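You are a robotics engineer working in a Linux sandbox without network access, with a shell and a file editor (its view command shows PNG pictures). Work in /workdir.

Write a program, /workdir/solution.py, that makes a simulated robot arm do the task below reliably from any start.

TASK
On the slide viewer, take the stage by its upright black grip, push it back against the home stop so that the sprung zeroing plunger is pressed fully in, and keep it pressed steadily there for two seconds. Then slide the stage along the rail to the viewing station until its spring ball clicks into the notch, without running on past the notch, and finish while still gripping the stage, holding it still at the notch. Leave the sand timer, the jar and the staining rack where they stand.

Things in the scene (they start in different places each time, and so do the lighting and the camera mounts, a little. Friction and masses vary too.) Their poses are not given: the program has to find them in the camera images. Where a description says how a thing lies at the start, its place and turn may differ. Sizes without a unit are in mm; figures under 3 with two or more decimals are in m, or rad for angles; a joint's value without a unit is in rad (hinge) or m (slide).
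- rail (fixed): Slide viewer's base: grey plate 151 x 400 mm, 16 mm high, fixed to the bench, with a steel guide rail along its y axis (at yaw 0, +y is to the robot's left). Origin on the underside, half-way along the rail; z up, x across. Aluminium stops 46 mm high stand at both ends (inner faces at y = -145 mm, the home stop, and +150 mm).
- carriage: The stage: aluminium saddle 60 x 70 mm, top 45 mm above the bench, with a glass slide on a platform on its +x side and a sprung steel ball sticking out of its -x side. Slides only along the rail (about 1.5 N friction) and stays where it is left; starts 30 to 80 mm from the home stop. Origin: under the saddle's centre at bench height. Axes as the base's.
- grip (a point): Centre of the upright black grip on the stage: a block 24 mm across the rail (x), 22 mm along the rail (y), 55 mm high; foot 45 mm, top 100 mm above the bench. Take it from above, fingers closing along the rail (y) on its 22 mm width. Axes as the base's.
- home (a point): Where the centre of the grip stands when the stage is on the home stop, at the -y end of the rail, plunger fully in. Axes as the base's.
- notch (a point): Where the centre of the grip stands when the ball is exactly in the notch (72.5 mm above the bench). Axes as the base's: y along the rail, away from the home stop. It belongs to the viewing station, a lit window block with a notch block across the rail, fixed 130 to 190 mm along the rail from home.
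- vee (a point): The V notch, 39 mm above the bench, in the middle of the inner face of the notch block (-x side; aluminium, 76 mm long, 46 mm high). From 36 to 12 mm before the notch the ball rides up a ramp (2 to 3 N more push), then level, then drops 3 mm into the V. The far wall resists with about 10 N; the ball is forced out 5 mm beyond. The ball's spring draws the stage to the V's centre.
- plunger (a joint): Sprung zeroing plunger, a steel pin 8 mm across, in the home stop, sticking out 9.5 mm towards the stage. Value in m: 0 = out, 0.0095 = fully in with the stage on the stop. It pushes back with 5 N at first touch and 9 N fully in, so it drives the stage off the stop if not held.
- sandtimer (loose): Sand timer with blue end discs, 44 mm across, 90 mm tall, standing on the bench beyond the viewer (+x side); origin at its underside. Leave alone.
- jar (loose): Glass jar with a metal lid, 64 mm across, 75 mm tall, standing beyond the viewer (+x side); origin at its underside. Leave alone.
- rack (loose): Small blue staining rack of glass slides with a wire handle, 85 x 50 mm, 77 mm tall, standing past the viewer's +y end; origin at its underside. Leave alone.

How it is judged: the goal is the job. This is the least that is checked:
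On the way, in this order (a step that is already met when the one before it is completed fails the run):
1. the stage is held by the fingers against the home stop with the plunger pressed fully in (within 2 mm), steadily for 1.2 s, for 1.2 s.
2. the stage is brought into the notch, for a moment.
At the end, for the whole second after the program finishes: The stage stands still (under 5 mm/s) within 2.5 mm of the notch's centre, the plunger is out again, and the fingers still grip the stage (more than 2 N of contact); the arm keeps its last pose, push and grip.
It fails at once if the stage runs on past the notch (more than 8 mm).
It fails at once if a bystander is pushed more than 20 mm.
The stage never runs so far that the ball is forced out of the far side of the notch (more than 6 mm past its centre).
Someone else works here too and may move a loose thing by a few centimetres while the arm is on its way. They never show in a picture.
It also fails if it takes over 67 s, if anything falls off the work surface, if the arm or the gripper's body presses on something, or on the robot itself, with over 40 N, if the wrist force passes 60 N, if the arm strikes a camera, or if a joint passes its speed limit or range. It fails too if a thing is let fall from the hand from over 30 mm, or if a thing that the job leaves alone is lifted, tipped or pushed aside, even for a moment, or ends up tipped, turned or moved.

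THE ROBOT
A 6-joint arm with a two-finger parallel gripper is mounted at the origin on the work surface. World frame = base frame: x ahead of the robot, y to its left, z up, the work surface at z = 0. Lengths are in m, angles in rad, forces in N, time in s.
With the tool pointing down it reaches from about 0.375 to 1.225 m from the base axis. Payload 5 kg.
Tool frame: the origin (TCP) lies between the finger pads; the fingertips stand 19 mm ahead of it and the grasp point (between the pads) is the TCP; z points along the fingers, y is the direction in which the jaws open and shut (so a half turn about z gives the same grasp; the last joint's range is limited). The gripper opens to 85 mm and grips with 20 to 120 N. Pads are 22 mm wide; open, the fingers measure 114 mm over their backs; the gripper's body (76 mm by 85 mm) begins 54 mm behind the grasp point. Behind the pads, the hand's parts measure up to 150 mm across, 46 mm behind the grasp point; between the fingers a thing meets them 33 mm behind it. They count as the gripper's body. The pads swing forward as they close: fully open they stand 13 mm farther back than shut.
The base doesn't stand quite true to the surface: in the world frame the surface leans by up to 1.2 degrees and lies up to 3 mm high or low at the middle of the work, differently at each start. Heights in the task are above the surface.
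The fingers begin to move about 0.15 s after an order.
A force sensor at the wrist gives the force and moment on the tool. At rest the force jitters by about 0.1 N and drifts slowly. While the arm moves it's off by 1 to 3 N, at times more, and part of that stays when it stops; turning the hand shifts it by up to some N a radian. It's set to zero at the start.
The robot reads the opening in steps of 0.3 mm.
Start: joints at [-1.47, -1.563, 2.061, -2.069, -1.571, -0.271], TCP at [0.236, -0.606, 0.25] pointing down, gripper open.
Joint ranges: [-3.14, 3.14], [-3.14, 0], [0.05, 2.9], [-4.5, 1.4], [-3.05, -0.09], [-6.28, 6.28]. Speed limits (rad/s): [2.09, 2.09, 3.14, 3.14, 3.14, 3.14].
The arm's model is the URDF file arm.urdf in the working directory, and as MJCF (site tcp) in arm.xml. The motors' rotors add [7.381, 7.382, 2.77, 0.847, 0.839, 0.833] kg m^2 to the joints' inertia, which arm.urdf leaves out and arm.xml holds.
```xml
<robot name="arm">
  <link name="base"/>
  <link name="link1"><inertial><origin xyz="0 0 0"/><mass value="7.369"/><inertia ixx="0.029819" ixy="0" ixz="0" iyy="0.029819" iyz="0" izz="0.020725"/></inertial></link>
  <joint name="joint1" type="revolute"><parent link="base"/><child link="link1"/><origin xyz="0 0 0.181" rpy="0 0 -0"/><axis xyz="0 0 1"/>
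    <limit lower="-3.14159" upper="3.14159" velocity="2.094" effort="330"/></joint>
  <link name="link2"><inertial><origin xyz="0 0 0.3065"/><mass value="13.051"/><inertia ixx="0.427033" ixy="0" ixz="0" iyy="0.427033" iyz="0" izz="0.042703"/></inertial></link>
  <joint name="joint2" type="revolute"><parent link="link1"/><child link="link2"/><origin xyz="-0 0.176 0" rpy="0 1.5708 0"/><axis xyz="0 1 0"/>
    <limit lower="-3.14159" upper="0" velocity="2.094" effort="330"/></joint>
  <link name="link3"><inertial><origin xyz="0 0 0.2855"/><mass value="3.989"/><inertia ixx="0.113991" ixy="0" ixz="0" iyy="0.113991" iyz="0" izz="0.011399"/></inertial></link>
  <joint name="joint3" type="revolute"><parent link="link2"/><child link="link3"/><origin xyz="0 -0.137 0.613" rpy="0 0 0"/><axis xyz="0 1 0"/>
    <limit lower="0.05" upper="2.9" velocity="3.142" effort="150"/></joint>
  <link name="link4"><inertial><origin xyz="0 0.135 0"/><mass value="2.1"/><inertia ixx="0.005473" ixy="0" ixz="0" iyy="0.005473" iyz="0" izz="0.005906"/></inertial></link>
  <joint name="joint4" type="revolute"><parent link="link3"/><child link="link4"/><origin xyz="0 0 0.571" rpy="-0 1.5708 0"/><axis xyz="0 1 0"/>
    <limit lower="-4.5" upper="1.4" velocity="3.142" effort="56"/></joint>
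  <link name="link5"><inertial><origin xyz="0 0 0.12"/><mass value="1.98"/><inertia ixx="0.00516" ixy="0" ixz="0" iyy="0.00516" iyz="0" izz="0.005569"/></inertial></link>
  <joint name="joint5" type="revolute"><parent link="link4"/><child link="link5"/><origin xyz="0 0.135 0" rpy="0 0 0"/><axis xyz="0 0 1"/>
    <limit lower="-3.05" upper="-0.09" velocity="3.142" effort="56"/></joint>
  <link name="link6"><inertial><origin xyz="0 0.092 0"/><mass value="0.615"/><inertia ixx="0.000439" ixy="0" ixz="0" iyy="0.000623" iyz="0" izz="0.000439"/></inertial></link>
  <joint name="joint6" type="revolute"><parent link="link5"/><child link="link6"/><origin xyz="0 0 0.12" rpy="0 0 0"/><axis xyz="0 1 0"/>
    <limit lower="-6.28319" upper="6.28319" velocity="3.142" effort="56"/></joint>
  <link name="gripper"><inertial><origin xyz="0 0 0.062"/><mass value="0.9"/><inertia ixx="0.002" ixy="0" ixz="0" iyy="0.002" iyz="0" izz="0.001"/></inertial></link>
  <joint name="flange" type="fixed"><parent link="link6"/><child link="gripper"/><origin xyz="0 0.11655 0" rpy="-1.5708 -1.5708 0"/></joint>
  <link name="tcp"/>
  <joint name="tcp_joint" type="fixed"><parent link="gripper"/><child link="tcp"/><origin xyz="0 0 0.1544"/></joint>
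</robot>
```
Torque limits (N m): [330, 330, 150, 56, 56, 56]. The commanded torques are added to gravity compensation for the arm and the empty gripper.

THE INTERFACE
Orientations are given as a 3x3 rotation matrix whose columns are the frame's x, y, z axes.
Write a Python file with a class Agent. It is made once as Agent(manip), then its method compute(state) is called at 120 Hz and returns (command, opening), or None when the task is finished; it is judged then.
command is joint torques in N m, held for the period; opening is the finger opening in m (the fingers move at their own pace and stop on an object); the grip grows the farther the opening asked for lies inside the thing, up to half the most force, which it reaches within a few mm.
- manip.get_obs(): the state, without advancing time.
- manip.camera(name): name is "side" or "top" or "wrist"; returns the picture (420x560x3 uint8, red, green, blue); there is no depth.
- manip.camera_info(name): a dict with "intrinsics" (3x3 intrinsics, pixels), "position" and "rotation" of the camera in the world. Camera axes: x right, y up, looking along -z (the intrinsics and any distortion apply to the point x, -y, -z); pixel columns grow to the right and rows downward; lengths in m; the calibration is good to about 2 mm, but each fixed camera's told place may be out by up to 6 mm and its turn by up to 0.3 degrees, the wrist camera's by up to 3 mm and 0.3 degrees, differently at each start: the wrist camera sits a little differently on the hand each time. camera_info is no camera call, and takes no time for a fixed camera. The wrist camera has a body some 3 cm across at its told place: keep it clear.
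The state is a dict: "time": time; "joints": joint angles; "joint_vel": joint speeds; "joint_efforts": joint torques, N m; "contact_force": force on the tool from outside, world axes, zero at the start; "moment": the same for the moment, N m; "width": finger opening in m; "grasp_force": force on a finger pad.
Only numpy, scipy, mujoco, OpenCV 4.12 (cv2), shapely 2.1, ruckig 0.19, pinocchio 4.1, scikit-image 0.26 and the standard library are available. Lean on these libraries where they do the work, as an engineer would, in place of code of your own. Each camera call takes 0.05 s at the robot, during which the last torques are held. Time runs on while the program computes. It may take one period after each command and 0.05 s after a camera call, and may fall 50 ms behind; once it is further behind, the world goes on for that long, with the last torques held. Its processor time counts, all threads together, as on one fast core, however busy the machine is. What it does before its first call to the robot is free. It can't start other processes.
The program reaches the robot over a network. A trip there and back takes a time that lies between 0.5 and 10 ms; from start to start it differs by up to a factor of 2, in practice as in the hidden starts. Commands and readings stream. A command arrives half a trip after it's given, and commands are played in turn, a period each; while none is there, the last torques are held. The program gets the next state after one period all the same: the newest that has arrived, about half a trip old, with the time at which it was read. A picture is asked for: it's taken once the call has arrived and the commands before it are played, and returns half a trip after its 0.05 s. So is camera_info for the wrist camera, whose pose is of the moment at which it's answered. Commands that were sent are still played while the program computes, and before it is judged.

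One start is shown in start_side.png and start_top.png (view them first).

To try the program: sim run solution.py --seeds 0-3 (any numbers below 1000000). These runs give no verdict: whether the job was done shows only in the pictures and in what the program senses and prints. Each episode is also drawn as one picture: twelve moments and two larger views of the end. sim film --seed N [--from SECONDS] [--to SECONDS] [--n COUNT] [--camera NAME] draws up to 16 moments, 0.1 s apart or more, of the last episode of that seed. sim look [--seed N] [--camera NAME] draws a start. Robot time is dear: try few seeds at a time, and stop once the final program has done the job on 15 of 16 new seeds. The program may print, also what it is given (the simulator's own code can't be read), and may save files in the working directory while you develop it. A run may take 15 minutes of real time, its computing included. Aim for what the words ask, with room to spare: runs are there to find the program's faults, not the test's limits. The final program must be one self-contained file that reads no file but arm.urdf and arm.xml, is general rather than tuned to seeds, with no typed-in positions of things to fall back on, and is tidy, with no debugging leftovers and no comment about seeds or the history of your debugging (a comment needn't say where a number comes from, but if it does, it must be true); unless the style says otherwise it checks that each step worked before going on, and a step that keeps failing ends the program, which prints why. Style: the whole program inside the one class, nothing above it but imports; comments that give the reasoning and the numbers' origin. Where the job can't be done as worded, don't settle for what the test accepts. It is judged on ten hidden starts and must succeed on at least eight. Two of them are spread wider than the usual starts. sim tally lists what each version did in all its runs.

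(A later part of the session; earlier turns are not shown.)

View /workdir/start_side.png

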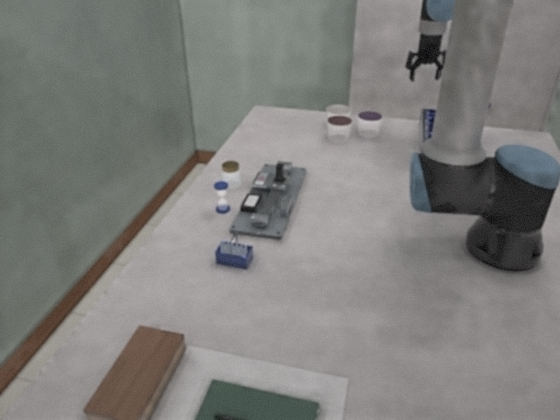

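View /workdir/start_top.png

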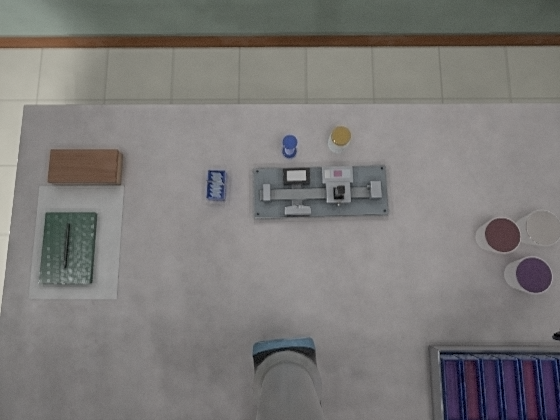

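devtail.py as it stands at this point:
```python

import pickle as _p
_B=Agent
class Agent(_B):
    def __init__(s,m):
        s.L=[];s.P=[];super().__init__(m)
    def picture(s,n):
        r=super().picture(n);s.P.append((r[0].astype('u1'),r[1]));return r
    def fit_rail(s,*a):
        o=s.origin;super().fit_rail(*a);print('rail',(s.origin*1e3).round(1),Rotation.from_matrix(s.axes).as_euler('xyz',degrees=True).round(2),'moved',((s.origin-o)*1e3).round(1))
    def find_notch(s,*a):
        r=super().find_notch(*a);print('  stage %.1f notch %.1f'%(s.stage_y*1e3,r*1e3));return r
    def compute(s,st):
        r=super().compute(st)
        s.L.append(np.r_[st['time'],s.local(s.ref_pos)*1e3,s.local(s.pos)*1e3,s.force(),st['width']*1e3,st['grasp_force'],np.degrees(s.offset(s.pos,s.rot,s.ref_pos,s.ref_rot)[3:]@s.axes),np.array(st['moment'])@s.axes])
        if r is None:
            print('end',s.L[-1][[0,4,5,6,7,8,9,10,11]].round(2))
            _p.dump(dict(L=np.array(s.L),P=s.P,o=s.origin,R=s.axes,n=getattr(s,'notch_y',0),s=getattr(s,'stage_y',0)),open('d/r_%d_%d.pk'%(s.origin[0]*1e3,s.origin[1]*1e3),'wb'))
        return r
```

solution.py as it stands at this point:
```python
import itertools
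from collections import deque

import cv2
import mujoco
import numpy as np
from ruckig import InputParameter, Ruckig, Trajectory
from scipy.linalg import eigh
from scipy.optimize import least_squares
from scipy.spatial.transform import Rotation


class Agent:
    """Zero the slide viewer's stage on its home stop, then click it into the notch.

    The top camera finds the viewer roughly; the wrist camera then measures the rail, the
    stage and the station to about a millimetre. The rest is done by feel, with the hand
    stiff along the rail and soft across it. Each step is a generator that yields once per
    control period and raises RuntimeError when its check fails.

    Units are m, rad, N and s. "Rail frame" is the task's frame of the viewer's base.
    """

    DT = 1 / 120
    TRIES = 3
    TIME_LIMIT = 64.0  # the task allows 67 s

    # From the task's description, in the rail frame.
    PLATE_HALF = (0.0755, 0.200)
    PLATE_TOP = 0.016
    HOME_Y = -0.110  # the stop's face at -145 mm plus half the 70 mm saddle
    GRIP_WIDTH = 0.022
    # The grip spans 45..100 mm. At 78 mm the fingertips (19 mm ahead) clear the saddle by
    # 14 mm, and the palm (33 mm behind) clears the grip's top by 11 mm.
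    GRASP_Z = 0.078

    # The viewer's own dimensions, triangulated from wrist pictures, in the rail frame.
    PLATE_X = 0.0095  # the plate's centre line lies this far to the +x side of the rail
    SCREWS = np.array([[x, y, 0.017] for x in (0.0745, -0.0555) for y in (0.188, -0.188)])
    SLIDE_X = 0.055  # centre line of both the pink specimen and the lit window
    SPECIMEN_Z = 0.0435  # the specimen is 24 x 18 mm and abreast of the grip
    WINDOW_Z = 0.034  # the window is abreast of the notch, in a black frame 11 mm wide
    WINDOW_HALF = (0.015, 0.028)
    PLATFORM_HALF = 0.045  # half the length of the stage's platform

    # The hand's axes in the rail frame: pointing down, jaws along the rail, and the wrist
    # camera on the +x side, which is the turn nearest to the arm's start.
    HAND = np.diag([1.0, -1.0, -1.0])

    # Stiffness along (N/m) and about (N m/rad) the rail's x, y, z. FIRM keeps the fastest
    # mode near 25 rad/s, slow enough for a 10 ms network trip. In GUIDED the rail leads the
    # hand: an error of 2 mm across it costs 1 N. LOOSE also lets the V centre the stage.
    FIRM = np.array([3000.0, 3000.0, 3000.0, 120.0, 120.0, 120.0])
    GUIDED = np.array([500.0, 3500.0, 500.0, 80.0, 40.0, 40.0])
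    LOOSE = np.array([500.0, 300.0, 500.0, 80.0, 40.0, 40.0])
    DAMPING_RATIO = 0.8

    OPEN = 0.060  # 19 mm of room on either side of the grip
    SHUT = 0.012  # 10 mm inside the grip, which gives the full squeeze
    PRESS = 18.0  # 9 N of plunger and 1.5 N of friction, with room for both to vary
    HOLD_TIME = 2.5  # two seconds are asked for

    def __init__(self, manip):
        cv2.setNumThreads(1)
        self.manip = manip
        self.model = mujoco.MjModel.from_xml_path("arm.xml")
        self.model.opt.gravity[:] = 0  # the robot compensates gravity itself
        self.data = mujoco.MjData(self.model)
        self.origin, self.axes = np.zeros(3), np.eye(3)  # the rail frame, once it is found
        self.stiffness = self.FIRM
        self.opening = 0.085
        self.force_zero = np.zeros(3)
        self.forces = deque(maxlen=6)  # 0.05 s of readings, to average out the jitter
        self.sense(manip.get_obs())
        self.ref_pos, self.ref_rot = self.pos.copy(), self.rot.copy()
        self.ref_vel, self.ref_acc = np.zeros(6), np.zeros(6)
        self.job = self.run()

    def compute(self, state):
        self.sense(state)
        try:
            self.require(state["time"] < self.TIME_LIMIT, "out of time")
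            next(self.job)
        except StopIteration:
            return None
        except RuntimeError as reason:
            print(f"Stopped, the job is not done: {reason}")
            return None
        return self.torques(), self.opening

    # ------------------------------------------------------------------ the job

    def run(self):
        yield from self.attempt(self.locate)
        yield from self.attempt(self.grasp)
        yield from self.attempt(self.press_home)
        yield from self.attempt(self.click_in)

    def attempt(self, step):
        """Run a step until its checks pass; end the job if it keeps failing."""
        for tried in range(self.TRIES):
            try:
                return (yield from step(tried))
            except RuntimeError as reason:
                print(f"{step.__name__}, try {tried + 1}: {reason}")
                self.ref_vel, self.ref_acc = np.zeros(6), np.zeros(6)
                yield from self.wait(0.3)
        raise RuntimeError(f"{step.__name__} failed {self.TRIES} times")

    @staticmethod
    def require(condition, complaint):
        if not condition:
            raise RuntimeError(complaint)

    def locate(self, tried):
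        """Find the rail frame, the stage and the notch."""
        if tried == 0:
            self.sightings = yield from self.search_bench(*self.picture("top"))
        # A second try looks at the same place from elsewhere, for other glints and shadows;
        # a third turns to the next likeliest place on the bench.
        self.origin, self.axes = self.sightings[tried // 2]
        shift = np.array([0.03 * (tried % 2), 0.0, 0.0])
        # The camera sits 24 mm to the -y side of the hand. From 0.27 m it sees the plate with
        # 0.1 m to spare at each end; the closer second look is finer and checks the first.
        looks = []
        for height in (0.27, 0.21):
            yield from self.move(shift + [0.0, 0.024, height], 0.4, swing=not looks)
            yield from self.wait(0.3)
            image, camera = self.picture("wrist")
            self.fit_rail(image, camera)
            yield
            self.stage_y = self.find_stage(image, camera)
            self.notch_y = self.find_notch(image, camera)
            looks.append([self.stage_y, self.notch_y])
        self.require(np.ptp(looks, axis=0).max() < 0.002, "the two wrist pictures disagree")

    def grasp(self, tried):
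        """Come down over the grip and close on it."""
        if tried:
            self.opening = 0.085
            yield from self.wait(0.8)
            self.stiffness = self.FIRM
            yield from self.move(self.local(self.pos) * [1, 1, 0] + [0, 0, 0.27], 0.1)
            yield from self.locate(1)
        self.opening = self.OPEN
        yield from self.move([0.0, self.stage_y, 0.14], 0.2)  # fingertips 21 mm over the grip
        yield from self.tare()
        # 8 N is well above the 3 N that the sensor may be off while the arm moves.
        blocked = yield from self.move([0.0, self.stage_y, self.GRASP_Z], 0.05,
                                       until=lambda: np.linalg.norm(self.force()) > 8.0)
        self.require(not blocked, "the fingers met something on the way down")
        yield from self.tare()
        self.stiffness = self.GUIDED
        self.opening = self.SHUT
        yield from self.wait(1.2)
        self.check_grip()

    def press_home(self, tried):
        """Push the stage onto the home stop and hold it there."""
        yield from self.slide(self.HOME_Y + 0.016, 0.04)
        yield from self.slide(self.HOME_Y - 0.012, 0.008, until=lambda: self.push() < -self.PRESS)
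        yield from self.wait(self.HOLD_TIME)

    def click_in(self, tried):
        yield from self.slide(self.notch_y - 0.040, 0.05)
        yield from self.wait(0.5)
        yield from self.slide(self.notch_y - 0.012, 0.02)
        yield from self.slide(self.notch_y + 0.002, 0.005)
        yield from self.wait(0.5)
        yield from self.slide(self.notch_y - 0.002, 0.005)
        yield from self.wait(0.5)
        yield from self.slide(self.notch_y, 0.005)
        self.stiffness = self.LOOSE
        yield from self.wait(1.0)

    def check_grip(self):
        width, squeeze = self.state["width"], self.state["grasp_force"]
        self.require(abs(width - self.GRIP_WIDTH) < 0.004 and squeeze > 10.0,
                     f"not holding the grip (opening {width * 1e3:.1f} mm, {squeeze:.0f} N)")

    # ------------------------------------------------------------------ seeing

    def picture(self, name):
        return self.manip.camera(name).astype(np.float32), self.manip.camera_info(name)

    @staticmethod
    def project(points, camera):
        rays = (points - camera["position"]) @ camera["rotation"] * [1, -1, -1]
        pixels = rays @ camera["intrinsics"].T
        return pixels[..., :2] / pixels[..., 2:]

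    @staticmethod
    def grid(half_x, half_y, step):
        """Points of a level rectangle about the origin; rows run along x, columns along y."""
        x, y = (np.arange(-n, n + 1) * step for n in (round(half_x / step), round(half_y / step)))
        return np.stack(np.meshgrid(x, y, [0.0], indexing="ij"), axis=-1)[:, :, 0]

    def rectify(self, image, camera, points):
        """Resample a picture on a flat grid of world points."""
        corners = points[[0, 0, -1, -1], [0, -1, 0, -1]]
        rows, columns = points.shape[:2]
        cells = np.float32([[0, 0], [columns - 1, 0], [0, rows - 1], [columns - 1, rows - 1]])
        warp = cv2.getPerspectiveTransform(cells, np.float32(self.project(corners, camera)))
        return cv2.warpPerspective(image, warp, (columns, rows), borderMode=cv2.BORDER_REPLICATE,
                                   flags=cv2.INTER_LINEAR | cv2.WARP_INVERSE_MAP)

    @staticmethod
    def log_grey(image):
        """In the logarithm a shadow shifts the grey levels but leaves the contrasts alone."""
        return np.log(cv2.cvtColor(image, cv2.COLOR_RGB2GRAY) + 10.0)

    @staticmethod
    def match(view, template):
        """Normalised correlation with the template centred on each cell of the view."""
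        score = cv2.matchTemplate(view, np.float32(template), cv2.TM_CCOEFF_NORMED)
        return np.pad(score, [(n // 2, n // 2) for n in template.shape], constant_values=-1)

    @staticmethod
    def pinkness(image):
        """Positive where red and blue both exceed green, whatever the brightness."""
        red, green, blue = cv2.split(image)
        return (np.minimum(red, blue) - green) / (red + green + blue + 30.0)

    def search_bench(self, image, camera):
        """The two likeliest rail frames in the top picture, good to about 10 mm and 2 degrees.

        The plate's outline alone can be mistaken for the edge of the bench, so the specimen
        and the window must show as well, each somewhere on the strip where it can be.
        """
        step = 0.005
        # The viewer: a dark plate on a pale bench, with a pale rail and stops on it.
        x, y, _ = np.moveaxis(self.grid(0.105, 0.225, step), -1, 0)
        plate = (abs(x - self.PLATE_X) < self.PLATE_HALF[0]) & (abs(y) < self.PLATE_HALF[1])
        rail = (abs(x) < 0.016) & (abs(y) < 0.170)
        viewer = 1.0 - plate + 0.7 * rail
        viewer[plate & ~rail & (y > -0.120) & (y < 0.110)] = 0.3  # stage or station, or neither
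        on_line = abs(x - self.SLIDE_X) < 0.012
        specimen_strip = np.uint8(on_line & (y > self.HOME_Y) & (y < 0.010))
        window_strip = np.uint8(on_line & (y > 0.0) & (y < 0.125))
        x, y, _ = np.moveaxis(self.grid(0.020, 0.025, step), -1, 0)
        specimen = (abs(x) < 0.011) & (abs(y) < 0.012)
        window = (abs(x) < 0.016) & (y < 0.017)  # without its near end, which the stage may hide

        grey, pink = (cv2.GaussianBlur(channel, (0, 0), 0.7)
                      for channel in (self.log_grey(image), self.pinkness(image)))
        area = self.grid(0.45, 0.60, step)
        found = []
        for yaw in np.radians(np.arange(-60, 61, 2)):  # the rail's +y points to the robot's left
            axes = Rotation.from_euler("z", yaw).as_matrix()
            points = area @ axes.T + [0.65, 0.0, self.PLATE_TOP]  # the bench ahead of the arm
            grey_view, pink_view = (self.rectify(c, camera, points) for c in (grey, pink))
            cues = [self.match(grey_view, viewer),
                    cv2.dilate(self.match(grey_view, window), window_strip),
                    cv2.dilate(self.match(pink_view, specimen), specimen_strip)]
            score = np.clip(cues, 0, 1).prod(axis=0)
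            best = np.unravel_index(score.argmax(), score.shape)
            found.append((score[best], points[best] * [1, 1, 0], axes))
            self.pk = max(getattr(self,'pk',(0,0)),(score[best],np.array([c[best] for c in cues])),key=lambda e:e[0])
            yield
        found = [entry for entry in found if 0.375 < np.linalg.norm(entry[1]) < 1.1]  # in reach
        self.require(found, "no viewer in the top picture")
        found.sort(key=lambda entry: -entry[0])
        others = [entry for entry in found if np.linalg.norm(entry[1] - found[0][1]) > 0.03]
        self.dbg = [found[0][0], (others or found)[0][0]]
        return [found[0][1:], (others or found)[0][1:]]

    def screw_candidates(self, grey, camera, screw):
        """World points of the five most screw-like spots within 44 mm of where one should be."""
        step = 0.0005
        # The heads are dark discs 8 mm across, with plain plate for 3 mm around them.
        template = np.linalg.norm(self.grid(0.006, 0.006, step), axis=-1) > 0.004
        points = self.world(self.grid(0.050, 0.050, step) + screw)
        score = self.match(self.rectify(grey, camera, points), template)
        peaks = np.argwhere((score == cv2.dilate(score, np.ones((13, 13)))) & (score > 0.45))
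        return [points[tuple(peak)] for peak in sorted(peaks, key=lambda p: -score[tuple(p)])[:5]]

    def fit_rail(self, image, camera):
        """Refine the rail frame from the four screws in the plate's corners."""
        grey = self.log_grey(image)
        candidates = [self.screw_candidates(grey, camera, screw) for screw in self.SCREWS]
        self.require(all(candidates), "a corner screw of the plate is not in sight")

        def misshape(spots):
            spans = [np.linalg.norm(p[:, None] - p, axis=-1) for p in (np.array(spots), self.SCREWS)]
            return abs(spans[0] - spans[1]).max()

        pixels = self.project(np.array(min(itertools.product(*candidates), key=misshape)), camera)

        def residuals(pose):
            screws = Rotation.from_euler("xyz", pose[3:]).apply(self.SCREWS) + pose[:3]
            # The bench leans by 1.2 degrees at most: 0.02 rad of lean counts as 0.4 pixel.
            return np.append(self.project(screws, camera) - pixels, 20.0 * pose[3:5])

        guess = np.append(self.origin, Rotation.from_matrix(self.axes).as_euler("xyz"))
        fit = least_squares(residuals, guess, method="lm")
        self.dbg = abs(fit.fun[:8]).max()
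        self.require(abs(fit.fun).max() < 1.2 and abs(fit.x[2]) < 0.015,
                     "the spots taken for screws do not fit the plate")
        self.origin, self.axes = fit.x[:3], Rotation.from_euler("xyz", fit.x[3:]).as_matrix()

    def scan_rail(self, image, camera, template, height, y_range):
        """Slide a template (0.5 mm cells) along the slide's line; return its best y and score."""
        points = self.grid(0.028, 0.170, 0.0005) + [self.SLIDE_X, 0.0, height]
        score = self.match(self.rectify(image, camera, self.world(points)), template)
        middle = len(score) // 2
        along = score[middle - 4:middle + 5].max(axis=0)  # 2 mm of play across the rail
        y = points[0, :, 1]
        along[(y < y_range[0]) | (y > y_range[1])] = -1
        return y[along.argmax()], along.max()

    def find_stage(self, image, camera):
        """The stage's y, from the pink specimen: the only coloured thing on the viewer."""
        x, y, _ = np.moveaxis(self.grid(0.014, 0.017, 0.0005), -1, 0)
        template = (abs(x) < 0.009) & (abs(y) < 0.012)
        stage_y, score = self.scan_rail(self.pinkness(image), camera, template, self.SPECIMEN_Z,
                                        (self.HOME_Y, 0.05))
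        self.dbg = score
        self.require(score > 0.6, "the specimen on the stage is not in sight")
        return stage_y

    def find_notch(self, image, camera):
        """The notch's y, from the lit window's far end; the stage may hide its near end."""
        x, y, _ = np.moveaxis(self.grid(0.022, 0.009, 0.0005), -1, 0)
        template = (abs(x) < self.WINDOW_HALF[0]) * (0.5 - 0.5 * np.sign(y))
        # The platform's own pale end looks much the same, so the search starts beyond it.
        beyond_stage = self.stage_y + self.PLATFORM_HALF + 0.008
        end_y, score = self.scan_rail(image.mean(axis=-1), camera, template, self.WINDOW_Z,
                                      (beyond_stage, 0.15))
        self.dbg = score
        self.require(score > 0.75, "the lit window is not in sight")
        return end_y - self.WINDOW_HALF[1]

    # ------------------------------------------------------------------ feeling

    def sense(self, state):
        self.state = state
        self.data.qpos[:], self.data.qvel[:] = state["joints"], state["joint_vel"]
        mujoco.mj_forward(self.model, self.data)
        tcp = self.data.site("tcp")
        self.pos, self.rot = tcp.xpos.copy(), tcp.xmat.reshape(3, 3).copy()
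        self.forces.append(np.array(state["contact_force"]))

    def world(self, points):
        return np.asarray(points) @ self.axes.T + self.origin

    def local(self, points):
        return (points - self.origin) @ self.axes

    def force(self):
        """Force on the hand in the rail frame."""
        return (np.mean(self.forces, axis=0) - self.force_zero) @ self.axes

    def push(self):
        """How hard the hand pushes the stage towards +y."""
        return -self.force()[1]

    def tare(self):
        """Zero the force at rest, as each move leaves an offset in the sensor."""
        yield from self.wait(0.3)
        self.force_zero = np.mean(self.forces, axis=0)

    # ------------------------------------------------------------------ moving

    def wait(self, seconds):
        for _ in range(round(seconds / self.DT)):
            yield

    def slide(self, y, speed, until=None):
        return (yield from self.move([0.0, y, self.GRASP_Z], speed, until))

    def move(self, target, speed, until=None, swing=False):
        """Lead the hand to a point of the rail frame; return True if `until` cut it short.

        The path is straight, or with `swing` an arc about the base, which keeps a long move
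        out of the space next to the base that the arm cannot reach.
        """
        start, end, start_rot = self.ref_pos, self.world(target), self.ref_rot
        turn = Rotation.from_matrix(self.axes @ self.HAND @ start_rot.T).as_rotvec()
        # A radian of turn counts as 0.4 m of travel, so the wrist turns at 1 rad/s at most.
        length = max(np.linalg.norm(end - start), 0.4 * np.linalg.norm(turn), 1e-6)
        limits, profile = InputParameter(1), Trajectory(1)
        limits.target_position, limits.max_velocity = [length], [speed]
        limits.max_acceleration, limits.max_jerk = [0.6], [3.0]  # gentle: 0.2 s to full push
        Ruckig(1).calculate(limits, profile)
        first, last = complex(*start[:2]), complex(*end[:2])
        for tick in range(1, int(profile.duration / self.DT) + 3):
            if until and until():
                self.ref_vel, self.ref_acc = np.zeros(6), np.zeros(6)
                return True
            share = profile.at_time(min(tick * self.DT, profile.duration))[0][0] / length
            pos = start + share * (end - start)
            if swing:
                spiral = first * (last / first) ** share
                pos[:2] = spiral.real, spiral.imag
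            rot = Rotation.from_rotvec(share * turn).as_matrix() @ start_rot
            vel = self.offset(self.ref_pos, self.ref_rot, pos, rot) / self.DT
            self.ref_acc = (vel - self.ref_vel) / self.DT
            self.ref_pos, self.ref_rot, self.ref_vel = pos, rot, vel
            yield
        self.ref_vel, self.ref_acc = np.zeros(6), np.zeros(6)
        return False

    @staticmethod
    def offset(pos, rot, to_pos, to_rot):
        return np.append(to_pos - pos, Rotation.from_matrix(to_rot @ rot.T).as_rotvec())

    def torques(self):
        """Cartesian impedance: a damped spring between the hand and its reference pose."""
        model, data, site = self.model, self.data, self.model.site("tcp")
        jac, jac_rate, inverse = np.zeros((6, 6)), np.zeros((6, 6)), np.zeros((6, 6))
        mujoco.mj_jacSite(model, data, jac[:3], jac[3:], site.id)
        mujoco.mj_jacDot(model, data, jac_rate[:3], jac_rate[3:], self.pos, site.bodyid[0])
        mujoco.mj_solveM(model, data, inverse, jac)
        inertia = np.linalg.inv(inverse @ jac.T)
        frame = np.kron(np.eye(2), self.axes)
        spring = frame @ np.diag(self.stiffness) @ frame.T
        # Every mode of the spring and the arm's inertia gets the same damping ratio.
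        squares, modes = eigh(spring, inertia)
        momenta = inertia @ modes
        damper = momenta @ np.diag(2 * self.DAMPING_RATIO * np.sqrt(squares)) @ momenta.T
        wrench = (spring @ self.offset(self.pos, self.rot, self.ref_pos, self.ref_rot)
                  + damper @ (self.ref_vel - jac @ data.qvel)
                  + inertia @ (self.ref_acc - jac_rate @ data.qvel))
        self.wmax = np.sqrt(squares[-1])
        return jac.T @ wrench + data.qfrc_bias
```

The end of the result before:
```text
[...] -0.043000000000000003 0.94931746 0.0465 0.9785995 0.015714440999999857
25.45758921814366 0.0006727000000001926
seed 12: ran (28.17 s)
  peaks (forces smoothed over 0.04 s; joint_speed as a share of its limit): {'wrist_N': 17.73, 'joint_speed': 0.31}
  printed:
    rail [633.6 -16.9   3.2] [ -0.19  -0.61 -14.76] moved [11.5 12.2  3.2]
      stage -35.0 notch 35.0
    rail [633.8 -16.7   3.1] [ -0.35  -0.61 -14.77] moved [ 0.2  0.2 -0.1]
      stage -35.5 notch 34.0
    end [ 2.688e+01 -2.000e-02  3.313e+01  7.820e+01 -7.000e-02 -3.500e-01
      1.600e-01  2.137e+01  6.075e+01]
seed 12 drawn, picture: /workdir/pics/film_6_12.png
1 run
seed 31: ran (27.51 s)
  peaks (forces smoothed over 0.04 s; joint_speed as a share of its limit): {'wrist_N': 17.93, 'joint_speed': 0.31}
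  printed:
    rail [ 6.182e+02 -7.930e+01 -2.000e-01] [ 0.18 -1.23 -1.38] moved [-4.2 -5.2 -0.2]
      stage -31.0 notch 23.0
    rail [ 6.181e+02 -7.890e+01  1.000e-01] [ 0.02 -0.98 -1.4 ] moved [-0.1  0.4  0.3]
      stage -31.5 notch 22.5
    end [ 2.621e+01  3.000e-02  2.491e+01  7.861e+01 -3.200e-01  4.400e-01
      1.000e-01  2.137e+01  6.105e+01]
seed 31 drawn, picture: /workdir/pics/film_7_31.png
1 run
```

```bash
cd /workdir; cat > plot.py <<'E'
import numpy as np,pickle,sys,cv2,glob
def panel(x,ys,xr,yr,title,W=950,H=330):
    im=np.full((H,W,3),255,'u1');f=lambda x,y:np.c_[(np.asarray(x)-xr[0])/(xr[1]-xr[0])*(W-50)+45,(yr[1]-np.asarray(y))/(yr[1]-yr[0])*(H-30)+10].astype('i4')
    for v in np.linspace(*xr,11):
        p=f([v,v],yr);cv2.line(im,tuple(p[0].tolist()),tuple(p[1].tolist()),(220,)*3);cv2.putText(im,'%.1f'%v,(int(p[0,0])-15,H-4),0,.4,0)
    for v in np.linspace(*yr,9):
        p=f(xr,[v,v]);cv2.line(im,tuple(p[0].tolist()),tuple(p[1].tolist()),(220,)*3);cv2.putText(im,'%.1f'%v,(2,int(p[0,1])+4),0,.4,0)
    for k,y in enumerate(ys): cv2.polylines(im,[f(x[k] if isinstance(x,list) else x,y)],False,[(0,0,220),(0,150,0),(220,0,0),(0,0,0),(200,0,200),(0,160,200)][k%6])
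    cv2.putText(im,title,(60,25),0,.5,0);return im
if __name__=='__main__':
  cols=[]
  for f in sys.argv[1:]:
    D=pickle.load(open(f,'rb'));L=D['L'];L=L[L[:,0]>6];t=L[:,0];n=D['n']*1e3;k=L[:,5].argmin()
    cols.append(np.vstack([panel(t,L[:,7:10].T,(6,t[-1]),(-12,20),f+' force xyz'),panel(t,list((L[:,1:4]-L[:,4:7]).T)+[L[:,10]-22],(6,t[-1]),(-6,2),'ref-pos xyz, width-22'),
     panel(L[:,5],[-L[:,8],3.5*(L[:,2]-L[:,5])],(-115,-95),(-22,2),'push vs y (sensor, spring)'),panel(L[k:,5]-n,[-L[k:,8],3.5*(L[k:,2]-L[k:,5])],(-15,5),(-8,8),'push vs y-notch')]))
  cv2.imwrite('m.png',np.hstack(cols))
E
python plot.py d/r_*
```

View /workdir/m.png

View /workdir/pics/film_7_31.png

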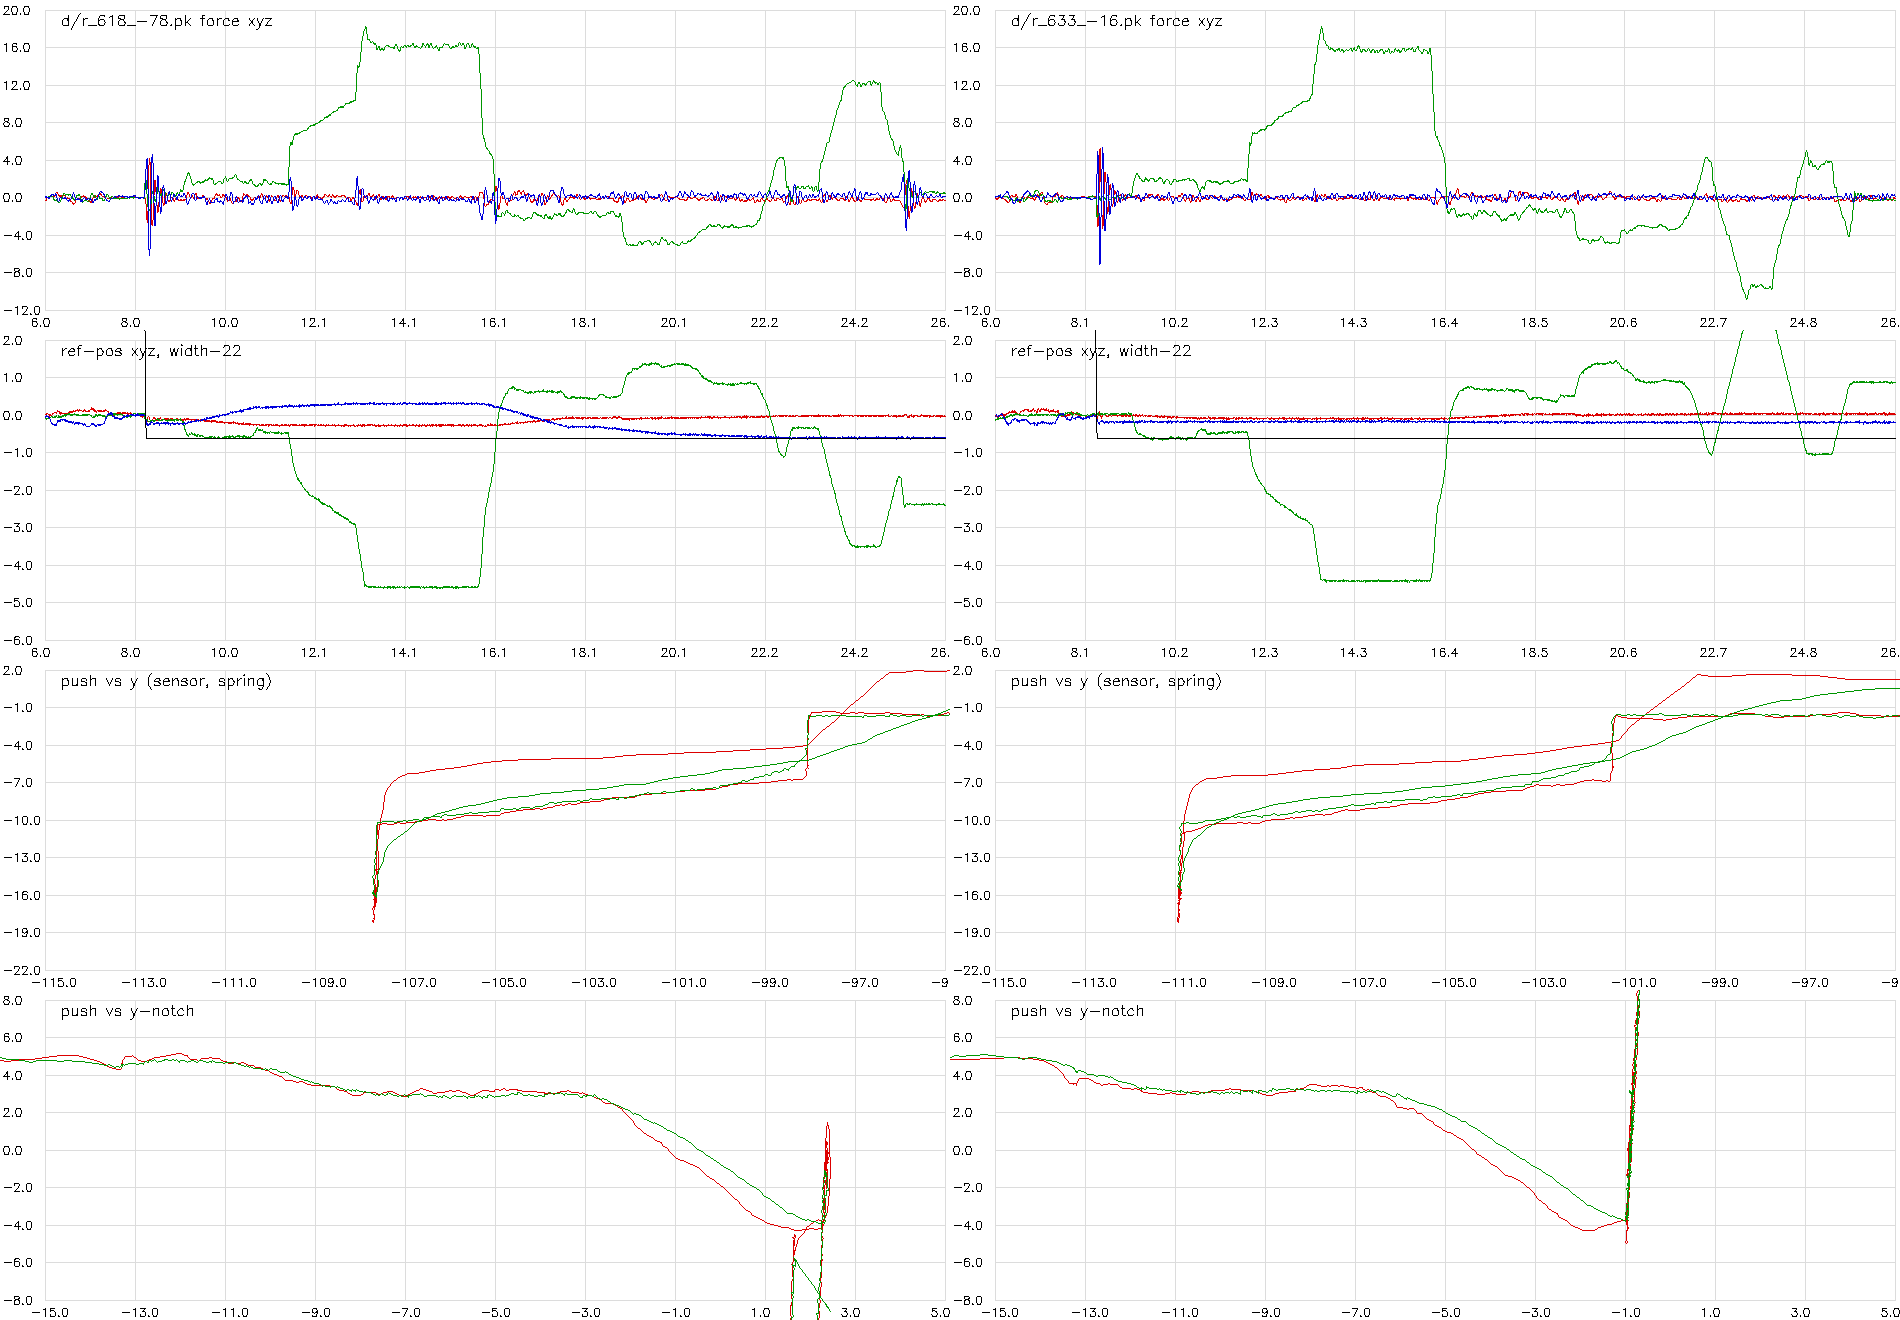

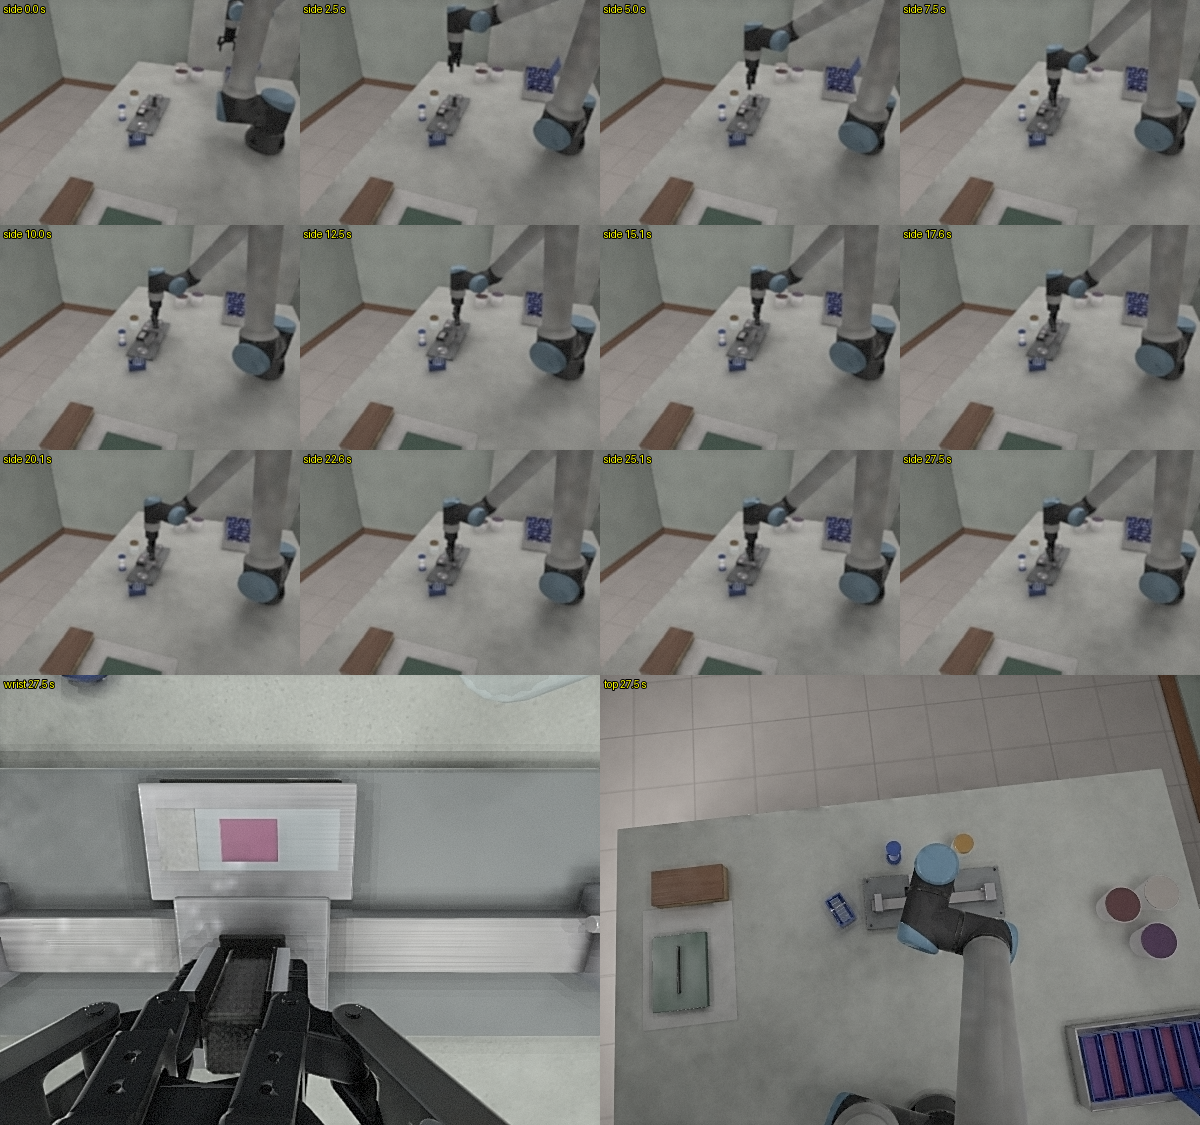

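```bash
cd /workdir; python - <<'E'
import re
s=open('solution.py').read()
a=s.index('    def press_home'); b=s.index('    def check_grip')
s=s[:a]+'''    def press_home(self, tried):
        """Push the stage onto the home stop and hold it there."""
        # Slow down short of the plunger (9.5 mm) and of the camera's error (up to 5 mm).
        yield from self.slide(self.HOME_Y + 0.018, 0.04)
        # The reference goes on past the stop to load the hand's spring: 18 N take 5 mm.
        stopped = yield from self.slide(self.HOME_Y - 0.013, 0.008,
                                        until=lambda: -self.push() > self.PRESS)
        self.require(stopped, "the home stop was not felt")
        yield from self.wait(0.3)
        places = []
        for _ in self.wait(self.HOLD_TIME):
            # Only the stop itself can bear more than the plunger and the friction together.
            self.require(-self.push() > 12.0, "the press on the home stop slackened")
            self.check_grip()
            places.append(self.hand_y())
            yield
        self.require(np.ptp(places) < 0.0005, "the stage did not stay still on the home stop")
        error = np.mean(places) - self.HOME_Y
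        self.require(abs(error) < 0.007, f"the stage stopped {error * 1e3:.1f} mm from home")
        # Zero the rail frame on the stop. This takes out the error of the camera's mount, so
        # from here on the hand's y is the stage's y.
        self.origin = self.world([0.0, error, 0.0])

    def click_in(self, tried):
        """Slide to the station and stop when the ball is felt to seat in the V."""
        yield from self.slide(self.notch_y - 0.040, 0.05)  # to the foot of the ramp
        yield from self.slide(self.notch_y - 0.009, 0.02)  # up it, onto the level
        yield from self.wait(0.2)
        level = lowest = self.push()

        def clicked():
            # Measured: as the ball drops the push falls by 7 N, and it comes back sharply at
            # the V's centre. Changes are compared, so an offset in the sensor does no harm.
            nonlocal lowest
            lowest = min(lowest, self.push())
            # Whatever the sensor says, stay under the 10 N that force the ball out.
            spring = self.stiffness[1] * (self.local(self.ref_pos)[1] - self.hand_y())
            self.require(spring < 8.0, "the stage met resistance without a click")
            return level - lowest > 3.0 and self.push() - lowest > 4.0

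        seated = yield from self.slide(self.notch_y + 0.003, 0.005, until=clicked)
        self.require(seated, "no click was felt at the station")
        # Take the push off, so that the ball alone centres the stage.
        yield from self.slide(self.hand_y(), 0.005)
        yield from self.wait(0.5)
        places = []
        for _ in self.wait(0.5):
            self.check_grip()
            places.append(self.hand_y())
            yield
        self.require(np.ptp(places) < 0.0005, "the stage does not stand still in the notch")
        error = np.mean(places) - self.notch_y
        self.require(abs(error) < 0.002, f"the click came {error * 1e3:.1f} mm from the station")

'''+s[b:]
s=s.replace('''        return (yield from self.move([0.0, y, self.GRASP_Z], speed, until))
''','''        """Move the gripped stage along the rail, watching the grip and the force."""
        def watch():
            self.check_grip()
            # The hardest that the job asks for is the 18 N press.
            self.require(np.linalg.norm(self.force()) < 28.0, "the stage is jammed")
            return until and until()

        return (yield from self.move([0.0, y, self.GRASP_Z], speed, watch))
''')
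s=s.replace('''    def force(self):''','''    def hand_y(self):
        return self.local(self.pos)[1]

    def force(self):''')
s=re.sub(r'\n *self\.(dbg|pk|wmax) = .*','',s)
s=s.replace(" LOOSE also lets the V centre the stage.","").replace("    LOOSE = np.array([500.0, 300.0, 500.0, 80.0, 40.0, 40.0])\n","")
s=s.replace('''                self.ref_vel, self.ref_acc = np.zeros(6), np.zeros(6)
                yield from self.wait(0.3)''','''                self.ref_pos = self.pos  # stop pushing against whatever is in the way
                self.halt()
                yield from self.wait(0.3)''')
s=s.replace("self.ref_vel, self.ref_acc = np.zeros(6), np.zeros(6)","self.halt()")
s=s.replace('''    def wait(self, seconds):''','''    def halt(self):
        self.ref_vel, self.ref_acc = np.zeros(6), np.zeros(6)

    def wait(self, seconds):''')
s=s.replace('''        yield from self.attempt(self.click_in)
''','''        yield from self.attempt(self.click_in)
        print("Done: the stage was zeroed and is held in the notch.")
''')
s=s.replace("PRESS = 18.0  # 9 N of plunger and 1.5 N of friction, with room for both to vary","PRESS = 18.0  # settles to 16 N at rest: well over 9 N of plunger plus 1.5 N of friction")
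s=s.replace("0.375 < np.linalg.norm(entry[1]) < 1.1]","0.35 < np.linalg.norm(entry[1]) < 1.1]")
open('solution.py','w').write(s)
E
python - <<'E'
s=open('/workdir/devtail.py').read()
s=s.replace("s.L=[];","np.set_printoptions(suppress=True,linewidth=150);s.L=[];")
s=s.replace("    def compute(s,st):","""    def press_home(s,t):
        o=s.origin;yield from super().press_home(t);print('home err %.2f push %.1f'%((s.origin-o)@s.axes[:,1]*1e3,s.push()))
    def compute(s,st):""")
s=s.replace("print('end',","print('notch err %.2f over %.2f'%((s.hand_y()-getattr(s,'notch_y',0))*1e3,max(l[5] for l in s.L[-500:])-s.L[-1][5]),'end',")
open('/workdir/devtail.py','w').write(s)
E
rm d/r_*; cat solution.py devtail.py > dev.py; sim run dev.py --seeds 40-43; python plot.py $(ls d/r_* | head -4); python -c "
import cv2;i=cv2.imread('m.png');cv2.imwrite('m.png',cv2.resize(i,None,fx=.6,fy=.8,interpolation=cv2.INTER_AREA))"
```

View /workdir/m.png

```text
seed 40: ran (25.82 s)
  peaks (forces smoothed over 0.04 s; joint_speed as a share of its limit): {'wrist_N': 18.06, 'joint_speed': 0.32}
  printed:
    rail [590.2   2.5  -1.4] [ -0.81   0.55 -20.11] moved [ 7.1  7.8 -1.4]
      stage -50.0 notch 76.0
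    rail [590.3   2.7  -1.4] [ -0.8    0.52 -20.09] moved [ 0.1  0.3 -0. ]
      stage -50.5 notch 76.0
    home err -2.69 push -14.9
    Done: the stage was zeroed and is held in the notch.
    notch err -0.49 over 0.05 end [24.52  0.42 75.51 78.21  0.22 -0.55  0.05 21.37 61.3 ]
seed 41: ran (24.77 s)
  peaks (forces smoothed over 0.04 s; joint_speed as a share of its limit): {'wrist_N': 17.75, 'joint_speed': 0.34}
  printed:
    rail [520.6 148.9   0.9] [-1.38  0.16 15.  ] moved [9.9 3.3 0.9]
      stage -63.5 notch 41.5
    rail [520.5 149.1   0.7] [-1.29  0.33 14.98] moved [-0.1  0.2 -0.2]
      stage -63.5 notch 41.5
    home err 0.16 push -15.7
    Done: the stage was zeroed and is held in the notch.
    notch err -0.35 over 0.08 end [23.48  0.06 41.15 78.56 -0.2   0.17 -0.03 21.37 60.97]
seed 42: ran (25.33 s)
  peaks (forces smoothed over 0.04 s; joint_speed as a share of its limit): {'wrist_N': 18.0, 'joint_speed': 0.31}
  printed:
    rail [678.1  39.1   1.9] [ 0.28 -0.38  9.23] moved [-4.6 15.6  1.9]
      stage -74.5 notch 79.0
    rail [677.6  38.9   1.5] [ 0.47 -0.04  9.2 ] moved [-0.5 -0.2 -0.4]
      stage -74.0 notch 79.5
    home err -1.34 push -15.9
    Done: the stage was zeroed and is held in the notch.
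    notch err -0.80 over 0.05 end [24.03  0.42 78.7  78.56  0.34 -0.52 -0.21 21.37 61.11]
seed 43: ran (24.12 s)
  peaks (forces smoothed over 0.04 s; joint_speed as a share of its limit): {'wrist_N': 17.57, 'joint_speed': 0.32}
  printed:
    rail [485.3 -56.7   2.2] [-0.6  -0.41 15.42] moved [ 1.7 -2.6  2.2]
      stage -59.0 notch 34.0
    rail [485.1 -56.8   2.2] [-0.56 -0.39 15.48] moved [-0.2 -0.2  0. ]
      stage -59.0 notch 34.0
    home err 0.55 push -14.8
    Done: the stage was zeroed and is held in the notch.
    notch err -0.37 over 0.04 end [22.82 -0.08 33.63 78.34  0.02 -0.08 -0.06 21.37 60.84]
seed 40 drawn, picture: /workdir/pics/film_11_40.png
seed 41 drawn, picture: /workdir/pics/film_11_41.png
seed 42 drawn, picture: /workdir/pics/film_11_42.png
seed 43 drawn, picture: /workdir/pics/film_11_43.png
4 run
```

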